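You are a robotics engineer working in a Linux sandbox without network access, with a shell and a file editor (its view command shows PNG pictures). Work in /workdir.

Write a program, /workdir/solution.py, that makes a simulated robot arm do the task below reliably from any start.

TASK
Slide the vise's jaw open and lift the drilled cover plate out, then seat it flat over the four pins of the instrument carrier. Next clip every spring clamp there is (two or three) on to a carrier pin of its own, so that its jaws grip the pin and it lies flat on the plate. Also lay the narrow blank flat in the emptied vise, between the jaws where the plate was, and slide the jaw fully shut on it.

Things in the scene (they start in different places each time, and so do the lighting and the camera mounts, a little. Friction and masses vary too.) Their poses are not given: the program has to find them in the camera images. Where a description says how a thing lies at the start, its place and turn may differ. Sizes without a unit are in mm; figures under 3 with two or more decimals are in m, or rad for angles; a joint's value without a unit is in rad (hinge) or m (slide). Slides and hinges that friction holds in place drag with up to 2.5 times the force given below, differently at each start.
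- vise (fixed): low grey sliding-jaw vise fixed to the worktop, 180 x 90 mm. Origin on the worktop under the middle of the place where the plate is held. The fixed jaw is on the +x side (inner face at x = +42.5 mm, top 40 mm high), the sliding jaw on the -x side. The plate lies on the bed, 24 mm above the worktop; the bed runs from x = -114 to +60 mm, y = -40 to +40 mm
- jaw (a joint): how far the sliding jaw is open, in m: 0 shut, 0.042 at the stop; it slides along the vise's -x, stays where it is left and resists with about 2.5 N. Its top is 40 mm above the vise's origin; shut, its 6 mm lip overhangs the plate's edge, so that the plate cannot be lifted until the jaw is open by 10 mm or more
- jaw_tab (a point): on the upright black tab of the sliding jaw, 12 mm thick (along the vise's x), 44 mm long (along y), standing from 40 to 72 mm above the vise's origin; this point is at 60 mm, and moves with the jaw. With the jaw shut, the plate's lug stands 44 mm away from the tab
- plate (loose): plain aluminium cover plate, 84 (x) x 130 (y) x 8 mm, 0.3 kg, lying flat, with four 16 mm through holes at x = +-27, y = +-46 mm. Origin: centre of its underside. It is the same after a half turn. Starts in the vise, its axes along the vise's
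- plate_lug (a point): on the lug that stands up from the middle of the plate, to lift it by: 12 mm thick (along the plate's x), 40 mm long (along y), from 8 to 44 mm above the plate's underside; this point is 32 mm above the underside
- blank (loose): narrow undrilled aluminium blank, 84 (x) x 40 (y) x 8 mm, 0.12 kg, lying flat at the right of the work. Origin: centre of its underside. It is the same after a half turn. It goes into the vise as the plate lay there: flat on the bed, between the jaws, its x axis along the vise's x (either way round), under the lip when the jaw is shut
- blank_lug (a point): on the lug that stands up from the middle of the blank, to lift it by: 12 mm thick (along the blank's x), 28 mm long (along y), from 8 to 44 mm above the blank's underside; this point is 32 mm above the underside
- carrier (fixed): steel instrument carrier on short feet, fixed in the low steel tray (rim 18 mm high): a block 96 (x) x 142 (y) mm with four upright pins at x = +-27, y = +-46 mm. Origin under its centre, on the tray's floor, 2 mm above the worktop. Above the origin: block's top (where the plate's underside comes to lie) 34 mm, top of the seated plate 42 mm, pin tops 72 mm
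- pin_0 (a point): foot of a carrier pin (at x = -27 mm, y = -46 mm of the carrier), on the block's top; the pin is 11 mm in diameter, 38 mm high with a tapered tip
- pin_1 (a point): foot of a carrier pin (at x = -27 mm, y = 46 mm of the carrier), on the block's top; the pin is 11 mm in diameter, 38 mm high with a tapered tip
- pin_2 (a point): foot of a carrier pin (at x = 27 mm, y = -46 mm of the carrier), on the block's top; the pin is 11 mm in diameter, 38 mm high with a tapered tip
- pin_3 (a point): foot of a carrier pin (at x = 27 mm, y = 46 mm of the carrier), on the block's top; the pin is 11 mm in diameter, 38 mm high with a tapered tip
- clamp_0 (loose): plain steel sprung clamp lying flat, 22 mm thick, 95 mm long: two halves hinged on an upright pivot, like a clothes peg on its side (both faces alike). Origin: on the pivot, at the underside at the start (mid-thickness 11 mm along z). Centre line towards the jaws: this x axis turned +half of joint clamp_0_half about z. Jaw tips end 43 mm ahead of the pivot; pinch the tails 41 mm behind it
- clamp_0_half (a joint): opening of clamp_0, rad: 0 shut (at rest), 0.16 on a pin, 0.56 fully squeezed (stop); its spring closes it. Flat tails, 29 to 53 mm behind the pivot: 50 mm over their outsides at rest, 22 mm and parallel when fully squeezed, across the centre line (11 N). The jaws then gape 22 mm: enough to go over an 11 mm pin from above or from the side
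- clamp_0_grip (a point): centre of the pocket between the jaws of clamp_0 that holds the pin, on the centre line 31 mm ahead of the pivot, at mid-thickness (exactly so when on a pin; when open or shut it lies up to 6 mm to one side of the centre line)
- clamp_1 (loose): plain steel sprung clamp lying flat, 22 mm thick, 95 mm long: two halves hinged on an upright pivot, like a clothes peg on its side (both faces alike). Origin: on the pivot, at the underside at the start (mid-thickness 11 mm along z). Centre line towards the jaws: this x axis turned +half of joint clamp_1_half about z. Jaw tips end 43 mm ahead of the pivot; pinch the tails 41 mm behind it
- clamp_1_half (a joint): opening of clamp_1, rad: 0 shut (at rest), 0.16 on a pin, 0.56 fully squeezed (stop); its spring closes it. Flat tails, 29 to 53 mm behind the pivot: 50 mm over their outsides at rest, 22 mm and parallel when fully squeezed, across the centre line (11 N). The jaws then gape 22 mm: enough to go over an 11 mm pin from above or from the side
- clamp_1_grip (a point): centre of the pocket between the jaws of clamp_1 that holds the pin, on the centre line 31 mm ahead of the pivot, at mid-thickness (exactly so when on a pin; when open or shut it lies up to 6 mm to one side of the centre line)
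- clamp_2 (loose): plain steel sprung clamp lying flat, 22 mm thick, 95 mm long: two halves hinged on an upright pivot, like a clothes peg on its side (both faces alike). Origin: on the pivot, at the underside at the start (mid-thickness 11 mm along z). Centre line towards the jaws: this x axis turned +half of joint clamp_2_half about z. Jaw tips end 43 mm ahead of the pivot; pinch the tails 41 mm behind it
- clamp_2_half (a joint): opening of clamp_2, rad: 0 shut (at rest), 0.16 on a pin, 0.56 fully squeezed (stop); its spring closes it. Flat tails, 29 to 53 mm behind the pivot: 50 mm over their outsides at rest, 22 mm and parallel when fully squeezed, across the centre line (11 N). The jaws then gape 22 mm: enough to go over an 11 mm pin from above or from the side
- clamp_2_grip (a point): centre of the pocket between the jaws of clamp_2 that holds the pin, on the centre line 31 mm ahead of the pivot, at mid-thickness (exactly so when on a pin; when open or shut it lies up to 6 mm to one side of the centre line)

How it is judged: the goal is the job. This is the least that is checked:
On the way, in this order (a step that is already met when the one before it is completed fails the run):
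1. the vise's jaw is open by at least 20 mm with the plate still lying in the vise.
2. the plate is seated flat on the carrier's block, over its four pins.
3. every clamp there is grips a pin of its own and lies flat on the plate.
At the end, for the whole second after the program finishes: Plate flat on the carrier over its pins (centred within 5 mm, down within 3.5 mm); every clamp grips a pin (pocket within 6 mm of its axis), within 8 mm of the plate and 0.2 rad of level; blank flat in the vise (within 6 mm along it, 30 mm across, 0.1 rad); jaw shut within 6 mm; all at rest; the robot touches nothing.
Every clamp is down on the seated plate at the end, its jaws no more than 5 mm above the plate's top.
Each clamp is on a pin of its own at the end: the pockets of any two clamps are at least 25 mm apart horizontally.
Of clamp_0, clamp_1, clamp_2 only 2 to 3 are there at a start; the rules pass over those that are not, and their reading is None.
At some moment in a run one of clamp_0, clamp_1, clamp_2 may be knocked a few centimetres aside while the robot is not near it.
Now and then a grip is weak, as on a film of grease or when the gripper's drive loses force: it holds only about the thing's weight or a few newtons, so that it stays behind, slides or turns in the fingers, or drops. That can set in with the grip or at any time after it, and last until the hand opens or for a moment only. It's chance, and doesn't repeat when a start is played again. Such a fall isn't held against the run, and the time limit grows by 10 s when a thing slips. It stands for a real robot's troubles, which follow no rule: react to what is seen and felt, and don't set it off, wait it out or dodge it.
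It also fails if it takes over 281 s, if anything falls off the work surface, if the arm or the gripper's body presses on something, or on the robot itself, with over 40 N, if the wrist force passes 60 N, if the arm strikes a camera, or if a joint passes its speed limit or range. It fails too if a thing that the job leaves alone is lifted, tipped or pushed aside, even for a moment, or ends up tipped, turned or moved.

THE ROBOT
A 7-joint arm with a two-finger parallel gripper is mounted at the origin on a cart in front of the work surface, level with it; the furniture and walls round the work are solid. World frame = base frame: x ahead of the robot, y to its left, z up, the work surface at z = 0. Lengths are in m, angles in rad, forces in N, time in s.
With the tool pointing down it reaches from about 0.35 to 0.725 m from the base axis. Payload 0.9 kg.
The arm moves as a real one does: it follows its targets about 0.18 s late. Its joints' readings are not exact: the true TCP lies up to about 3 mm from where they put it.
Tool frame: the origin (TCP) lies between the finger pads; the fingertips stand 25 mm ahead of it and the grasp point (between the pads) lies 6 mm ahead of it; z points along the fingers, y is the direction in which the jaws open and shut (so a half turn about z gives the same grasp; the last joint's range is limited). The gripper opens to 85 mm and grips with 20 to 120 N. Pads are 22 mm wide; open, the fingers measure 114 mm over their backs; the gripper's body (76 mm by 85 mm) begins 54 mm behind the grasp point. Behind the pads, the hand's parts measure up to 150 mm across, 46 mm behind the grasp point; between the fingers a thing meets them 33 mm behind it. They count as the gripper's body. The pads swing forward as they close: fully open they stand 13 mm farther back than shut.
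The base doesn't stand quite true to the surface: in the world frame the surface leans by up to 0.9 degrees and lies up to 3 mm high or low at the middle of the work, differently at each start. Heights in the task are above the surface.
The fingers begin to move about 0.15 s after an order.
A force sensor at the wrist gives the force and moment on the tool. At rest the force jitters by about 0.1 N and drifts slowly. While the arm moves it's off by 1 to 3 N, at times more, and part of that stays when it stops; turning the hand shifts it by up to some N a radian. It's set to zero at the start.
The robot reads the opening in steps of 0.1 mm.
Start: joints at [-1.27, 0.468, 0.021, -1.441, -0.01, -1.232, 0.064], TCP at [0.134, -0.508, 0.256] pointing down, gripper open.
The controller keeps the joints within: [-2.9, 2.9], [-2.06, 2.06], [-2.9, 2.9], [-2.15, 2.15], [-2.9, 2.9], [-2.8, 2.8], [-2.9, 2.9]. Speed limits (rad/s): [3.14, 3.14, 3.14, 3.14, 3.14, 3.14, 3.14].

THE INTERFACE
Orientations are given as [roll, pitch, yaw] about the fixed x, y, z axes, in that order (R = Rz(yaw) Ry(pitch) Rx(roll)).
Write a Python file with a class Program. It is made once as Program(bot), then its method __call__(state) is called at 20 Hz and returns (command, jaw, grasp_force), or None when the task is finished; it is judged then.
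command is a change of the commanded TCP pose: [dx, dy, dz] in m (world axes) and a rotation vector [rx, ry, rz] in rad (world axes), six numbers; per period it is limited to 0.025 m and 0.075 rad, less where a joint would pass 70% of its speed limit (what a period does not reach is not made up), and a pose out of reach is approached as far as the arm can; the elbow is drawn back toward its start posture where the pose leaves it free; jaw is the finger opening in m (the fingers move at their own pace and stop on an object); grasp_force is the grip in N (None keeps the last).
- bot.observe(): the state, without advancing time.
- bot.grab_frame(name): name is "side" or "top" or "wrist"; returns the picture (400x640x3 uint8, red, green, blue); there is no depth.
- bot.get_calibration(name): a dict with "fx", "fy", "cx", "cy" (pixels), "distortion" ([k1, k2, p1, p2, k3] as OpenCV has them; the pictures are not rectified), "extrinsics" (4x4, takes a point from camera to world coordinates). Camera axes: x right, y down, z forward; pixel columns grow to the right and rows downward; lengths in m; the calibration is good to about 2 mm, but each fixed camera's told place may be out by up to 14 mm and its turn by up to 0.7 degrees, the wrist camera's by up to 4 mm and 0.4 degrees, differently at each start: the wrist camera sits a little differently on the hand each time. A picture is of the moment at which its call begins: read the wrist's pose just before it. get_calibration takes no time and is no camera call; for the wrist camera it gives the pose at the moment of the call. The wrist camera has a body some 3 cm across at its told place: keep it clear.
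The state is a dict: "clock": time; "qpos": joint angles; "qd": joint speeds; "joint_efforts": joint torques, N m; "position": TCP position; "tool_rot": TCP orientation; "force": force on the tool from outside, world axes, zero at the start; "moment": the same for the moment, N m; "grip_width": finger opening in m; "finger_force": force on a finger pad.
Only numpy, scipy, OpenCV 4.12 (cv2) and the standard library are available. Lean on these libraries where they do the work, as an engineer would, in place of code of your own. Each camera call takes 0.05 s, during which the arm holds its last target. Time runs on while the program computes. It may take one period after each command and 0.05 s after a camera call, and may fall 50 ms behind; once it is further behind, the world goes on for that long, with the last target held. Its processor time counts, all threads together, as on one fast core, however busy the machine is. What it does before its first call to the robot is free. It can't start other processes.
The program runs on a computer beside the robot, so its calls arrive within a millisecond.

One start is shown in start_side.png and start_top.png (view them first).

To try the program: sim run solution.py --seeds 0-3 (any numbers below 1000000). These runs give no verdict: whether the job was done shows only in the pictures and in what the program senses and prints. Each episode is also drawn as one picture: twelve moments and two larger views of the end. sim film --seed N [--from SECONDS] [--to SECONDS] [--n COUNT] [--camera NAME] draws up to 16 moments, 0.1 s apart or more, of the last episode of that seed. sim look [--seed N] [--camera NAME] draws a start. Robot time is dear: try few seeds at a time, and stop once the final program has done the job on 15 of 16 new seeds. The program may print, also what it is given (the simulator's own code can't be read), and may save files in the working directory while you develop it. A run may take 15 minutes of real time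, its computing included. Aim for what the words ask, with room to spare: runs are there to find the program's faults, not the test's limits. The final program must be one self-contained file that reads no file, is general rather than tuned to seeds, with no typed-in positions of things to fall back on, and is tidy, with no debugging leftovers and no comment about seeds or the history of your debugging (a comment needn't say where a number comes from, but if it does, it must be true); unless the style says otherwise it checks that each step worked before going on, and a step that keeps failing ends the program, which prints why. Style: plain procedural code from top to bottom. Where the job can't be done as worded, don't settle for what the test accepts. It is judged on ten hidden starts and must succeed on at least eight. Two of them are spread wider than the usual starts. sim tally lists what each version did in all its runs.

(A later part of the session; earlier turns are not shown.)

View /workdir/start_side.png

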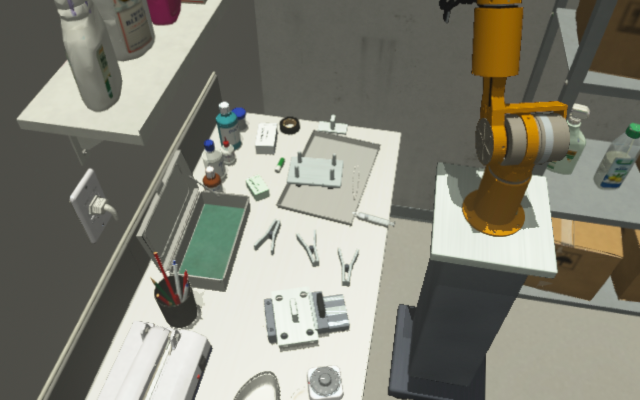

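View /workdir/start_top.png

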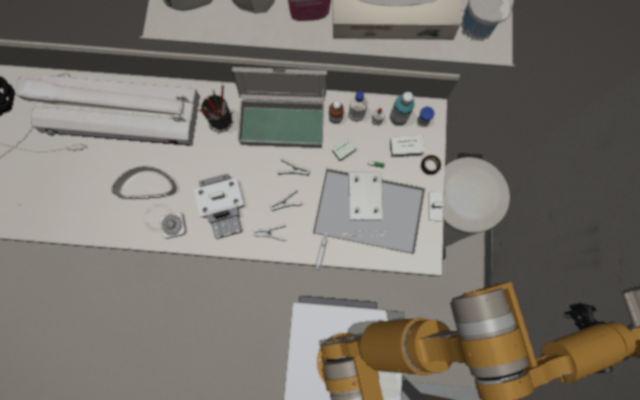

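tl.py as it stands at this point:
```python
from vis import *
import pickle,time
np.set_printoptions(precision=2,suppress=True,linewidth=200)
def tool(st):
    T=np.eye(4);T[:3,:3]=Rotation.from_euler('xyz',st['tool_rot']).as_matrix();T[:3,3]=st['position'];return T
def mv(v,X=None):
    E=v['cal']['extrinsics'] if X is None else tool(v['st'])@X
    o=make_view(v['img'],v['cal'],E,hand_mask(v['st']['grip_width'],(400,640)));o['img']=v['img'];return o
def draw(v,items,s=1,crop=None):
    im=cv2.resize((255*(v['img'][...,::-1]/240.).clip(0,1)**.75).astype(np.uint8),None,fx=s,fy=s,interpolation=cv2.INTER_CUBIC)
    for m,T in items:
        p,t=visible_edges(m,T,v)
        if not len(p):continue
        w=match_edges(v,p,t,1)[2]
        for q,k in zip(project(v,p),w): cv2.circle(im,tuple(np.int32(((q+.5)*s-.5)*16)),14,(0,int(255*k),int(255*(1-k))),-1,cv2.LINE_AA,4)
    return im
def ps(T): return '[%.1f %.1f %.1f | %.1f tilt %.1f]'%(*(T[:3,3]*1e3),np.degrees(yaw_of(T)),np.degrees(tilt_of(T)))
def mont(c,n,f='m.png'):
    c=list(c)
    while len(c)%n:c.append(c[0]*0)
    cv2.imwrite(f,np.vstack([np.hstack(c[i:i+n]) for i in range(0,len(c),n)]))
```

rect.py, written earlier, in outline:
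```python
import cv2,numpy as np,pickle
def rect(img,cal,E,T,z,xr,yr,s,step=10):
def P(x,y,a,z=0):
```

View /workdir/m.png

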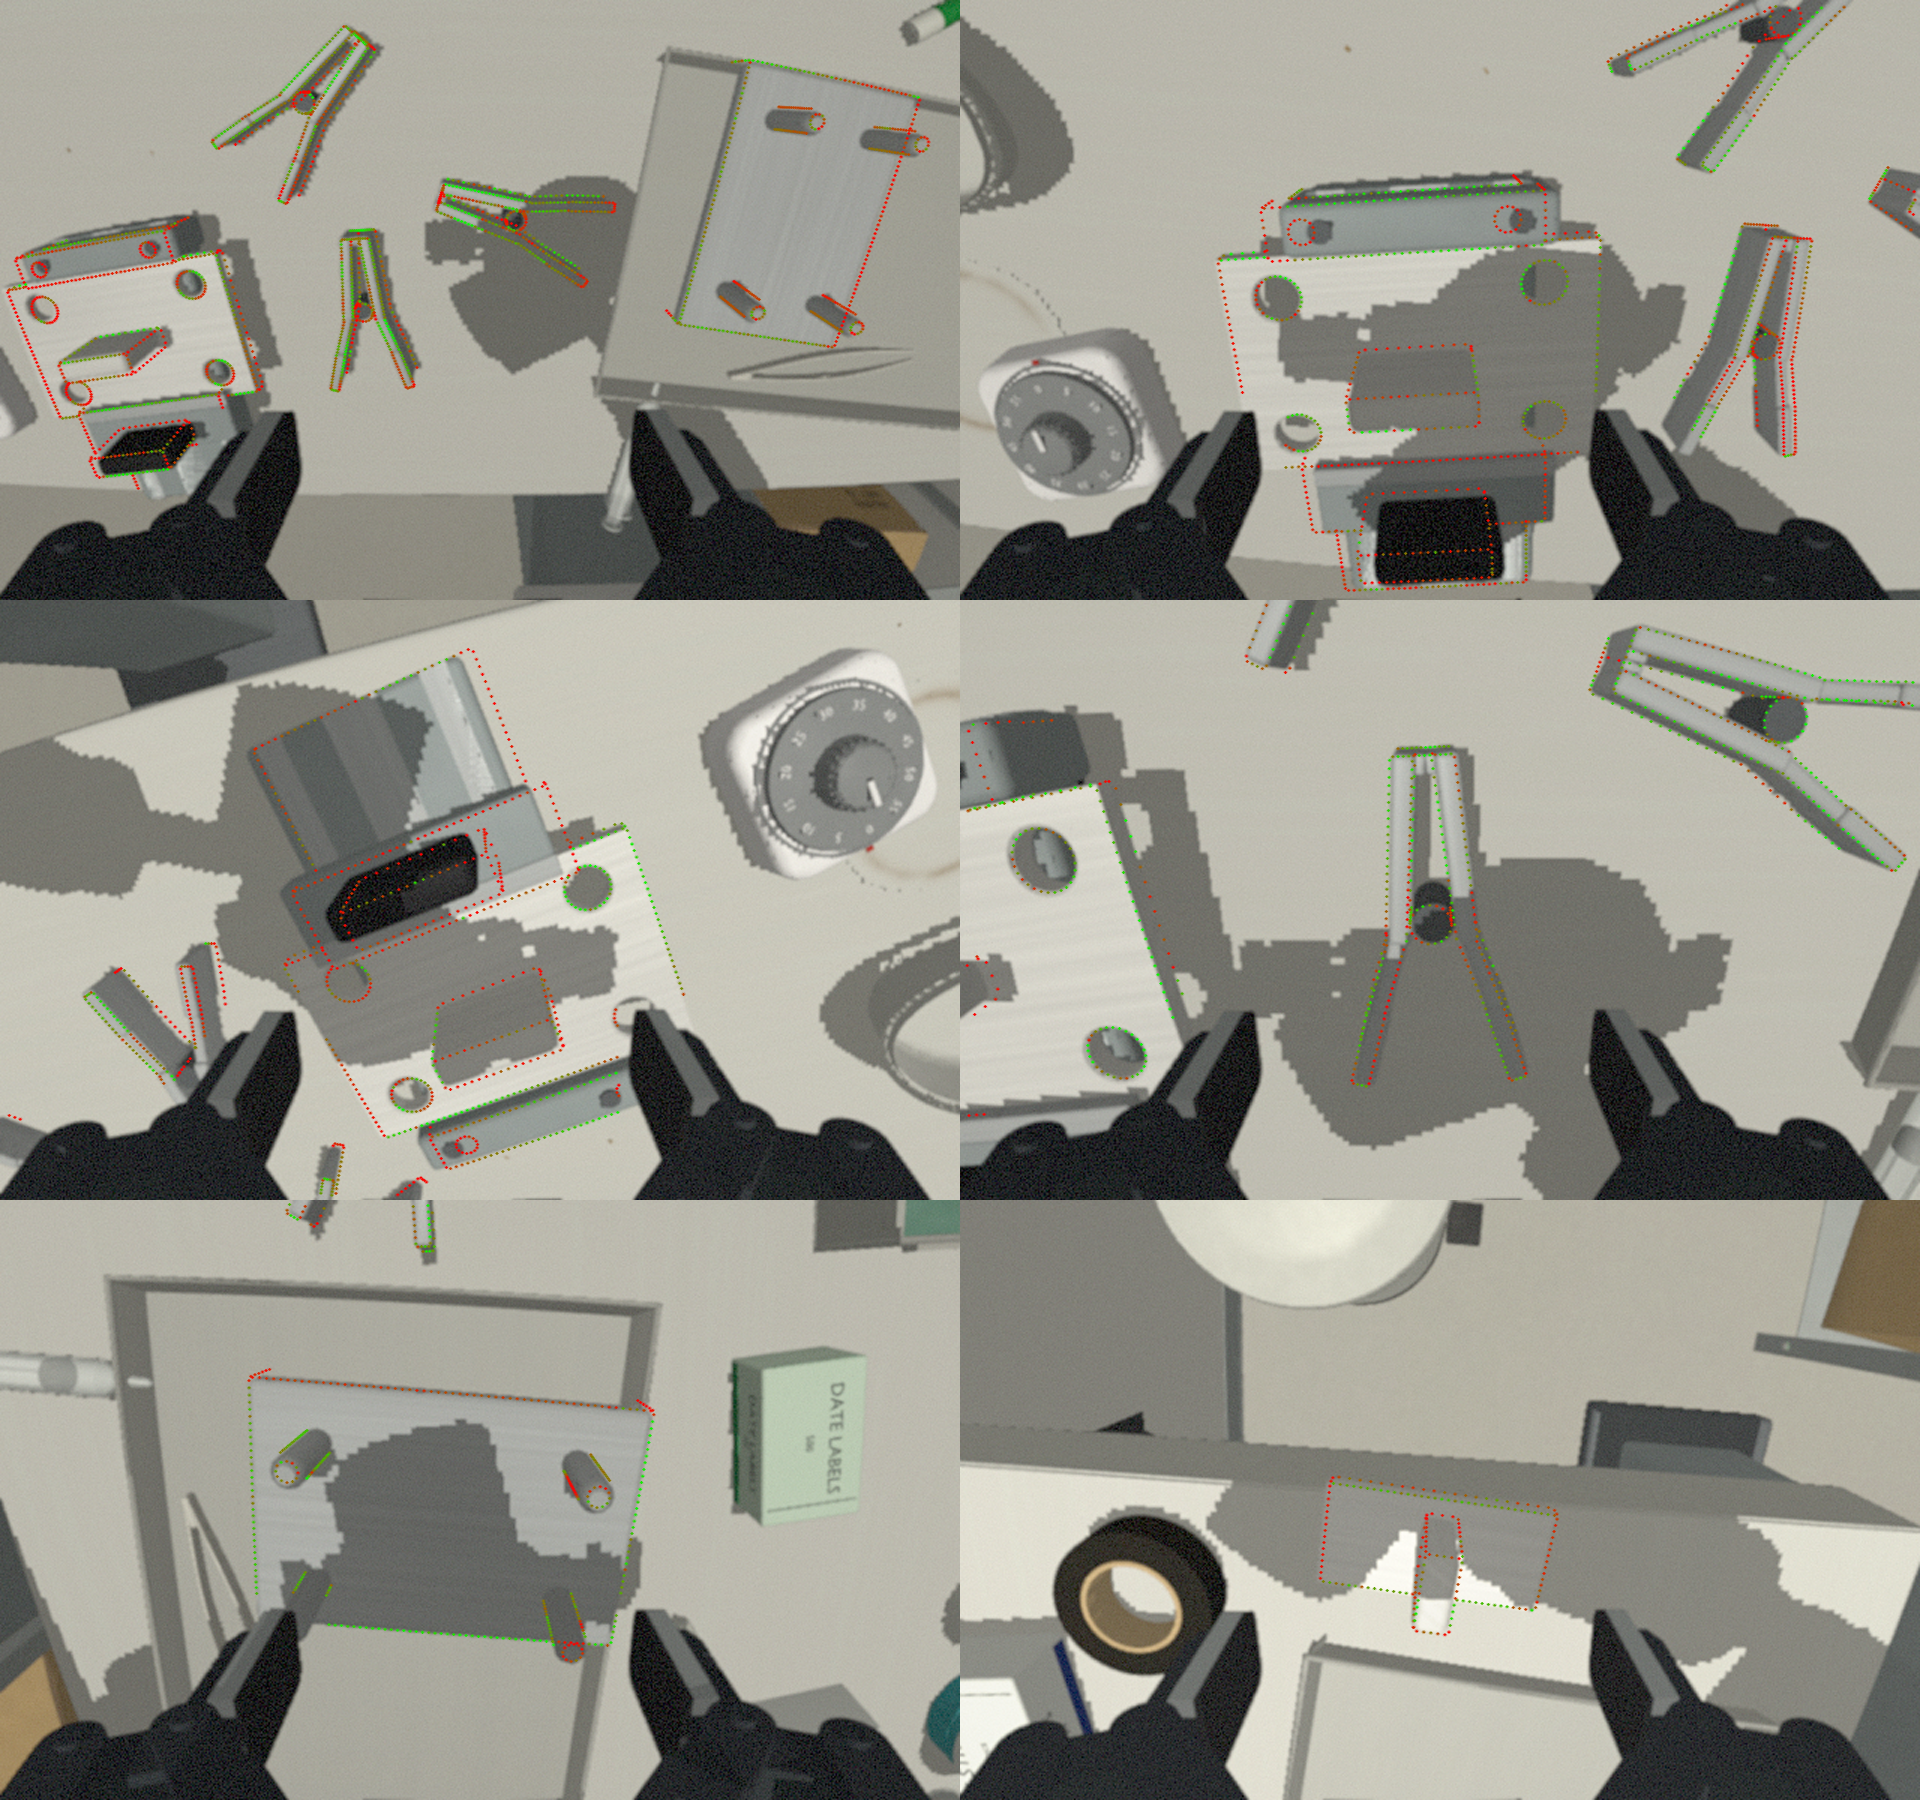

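```bash
cd /workdir; cat > ba.py <<'E'
from tl import *
from scipy.optimize import least_squares
def dT(p):
    T=pose(*(p[:3]*1e-3));T[:3,:3]=Rotation.from_rotvec(p[3:6]*np.pi/180).as_matrix();return T
def ba(V,TT,X,items,intr=True,pv=0):
    K0=V[0]['K'].copy();d0=V[0]['dist'].copy();n=len(items)
    def setp(p):
        for v,T in zip(V,TT):
            v['T']=T@dT(p[:6])@X;K=K0.copy();K[0,0]+=p[6];K[1,1]+=p[6];K[:2,2]+=p[7:9];v['K']=K;v['dist']=d0+[p[9]*.01,0,0,0,0]
        return [T@dT(p[10+6*i:]) for i,(m,T) in enumerate(items)]
    p=np.zeros(10+6*n)
    for blur in (3,2,2,1.5,1.5,1,1,1,1,1):
        Ts=setp(p);M=[]
        for v in V:
            for i,(m,_) in enumerate(items):
                a,t=visible_edges(m,Ts[i],v)
                if len(a)>20:
                    nn,o,w=match_edges(v,a,t,blur);M.append((v,i,apply(inv(Ts[i]),a),nn,(project(v,a)*nn).sum(1)+o,np.sqrt(w)))
        def f(p):
            Ts=setp(p)
            return np.concatenate([((project(v,apply(Ts[i],a))*nn).sum(1)-o)*w for v,i,a,nn,o,w in M]+[p[:6]*.3,p[6:10]*(.1 if intr else 1e3)])
        p=least_squares(f,p,max_nfev=3).x
    Ts=setp(p);print('ba',p[:10],np.mean(np.concatenate([m[-1]**2 for m in M])));[print('  ',ps(T)) for T in Ts]
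    return dT(p[:6])@X,Ts
if __name__=='__main__':
    d=pickle.load(open('d/e0.pkl','rb'))[2:]
    X0=inv(tool(d[0]['st']))@d[0]['cal']['extrinsics'];X=pose(.0023,-.001,.004)@X0
    V=[mv(v,X) for v in d[:16]];TT=[tool(v['st']) for v in d[:16]]
    P=lambda x,y,z,a:pose(x*MM,y*MM,z*MM,np.radians(a))
    items=[(PLATE,P(392.7,392.9,26,8.7)),(CARRIER,P(465.5,23.8,0,81)),(BLANK,P(467.4,-243.7,-4,175.5)),(CLAMP_SHUT,P(521.6,283.2,0,-43)),(CLAMP_SHUT,P(407,259,1,2.9)),(CLAMP_SHUT,P(459,173.7,0,72.6))]
    ba(V,TT,X,items,False)
    X,Ts=ba(V,TT,X,items)
    ims=[]
    for i in (15,16,17,18):
        v=make_view(d[i]['img'],d[i]['cal'],X,np.ones((400,640),bool));v['K']=V[0]['K'];v['dist']=V[0]['dist'];v['img']=d[i]['img']
        m=pads_model(d[i]['st']['grip_width'])
        T,s=fit(m,pose(),[v],SHIFT,(3,1.8,1));print(i,ps(T),s);ims.append(draw(v,[(m,pose())],6)[250*6:350*6,130*6:330*6][:,-880:] if i>15 else draw(v,[(m,pose())],6)[250*6:350*6,100*6:][:,:880])
    from rect import rect
    Tv=fit(VISE,Ts[0]@pose(0,-.003,-.024),V[3:7],SHIFT)[0];print(ps(inv(Ts[0])@Tv))
    c=dict(fx=v['K'][0,0],fy=v['K'][0,0],cx=v['K'][0,2],cy=v['K'][1,2],distortion=v['dist'])
    g=lambda i,z:rect(d[i]['img'],c,V[i]['T'],Tv,z,(-130,90),(-75,75),4)
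    ims+=[g(4,40),g(6,40),g(5,72),rect(d[12]['img'],c,V[12]['T'],Ts[1],72,(-30,80),(-75,0),8,5)]
    mont(ims[:4],2);mont(ims[4:],2,'m2.png')
E
OMP_NUM_THREADS=1 python3 ba.py
```

View /workdir/m.png

View /workdir/m2.png

```text
ba [ 0.09  0.03  0.12 -0.31  0.04 -0.43 -0.   -0.   -0.   -0.  ] 0.5885236408729903
   [393.0 393.0 26.6 | 9.1 tilt 0.9]
   [466.2 23.9 0.2 | 81.5 tilt 0.7]
   [467.2 -244.1 -3.3 | 175.7 tilt 0.2]
   [521.7 284.1 1.3 | -42.3 tilt 0.6]
   [407.0 258.8 0.9 | 3.2 tilt 0.2]
   [460.1 173.6 0.5 | 73.0 tilt 0.7]
ba [ 0.5  -0.08  0.02 -0.32  0.31 -0.42 -0.49 -0.19 -2.05 -0.33] 0.5921959811371116
   [393.0 393.0 27.7 | 9.1 tilt 1.0]
   [466.2 23.9 1.2 | 81.5 tilt 0.7]
   [467.3 -244.2 -1.7 | 175.7 tilt 0.2]
   [521.7 284.0 2.5 | -42.4 tilt 0.5]
   [407.0 258.8 2.1 | 3.2 tilt 0.4]
   [460.0 173.6 1.6 | 73.1 tilt 0.8]
15 [0.1 0.2 -1.2 | 0.0 tilt 0.0] 0.6525547527104605
16 [-0.1 0.1 -1.2 | 0.0 tilt 0.0] 0.806483596120937
17 [0.0 0.0 -1.2 | 0.0 tilt 0.0] 0.8452322106371368
18 [-0.3 -0.0 -0.8 | 0.0 tilt 0.0] 0.7107962074973975
[0.2 -4.8 -25.4 | 0.0 tilt 0.0]
```

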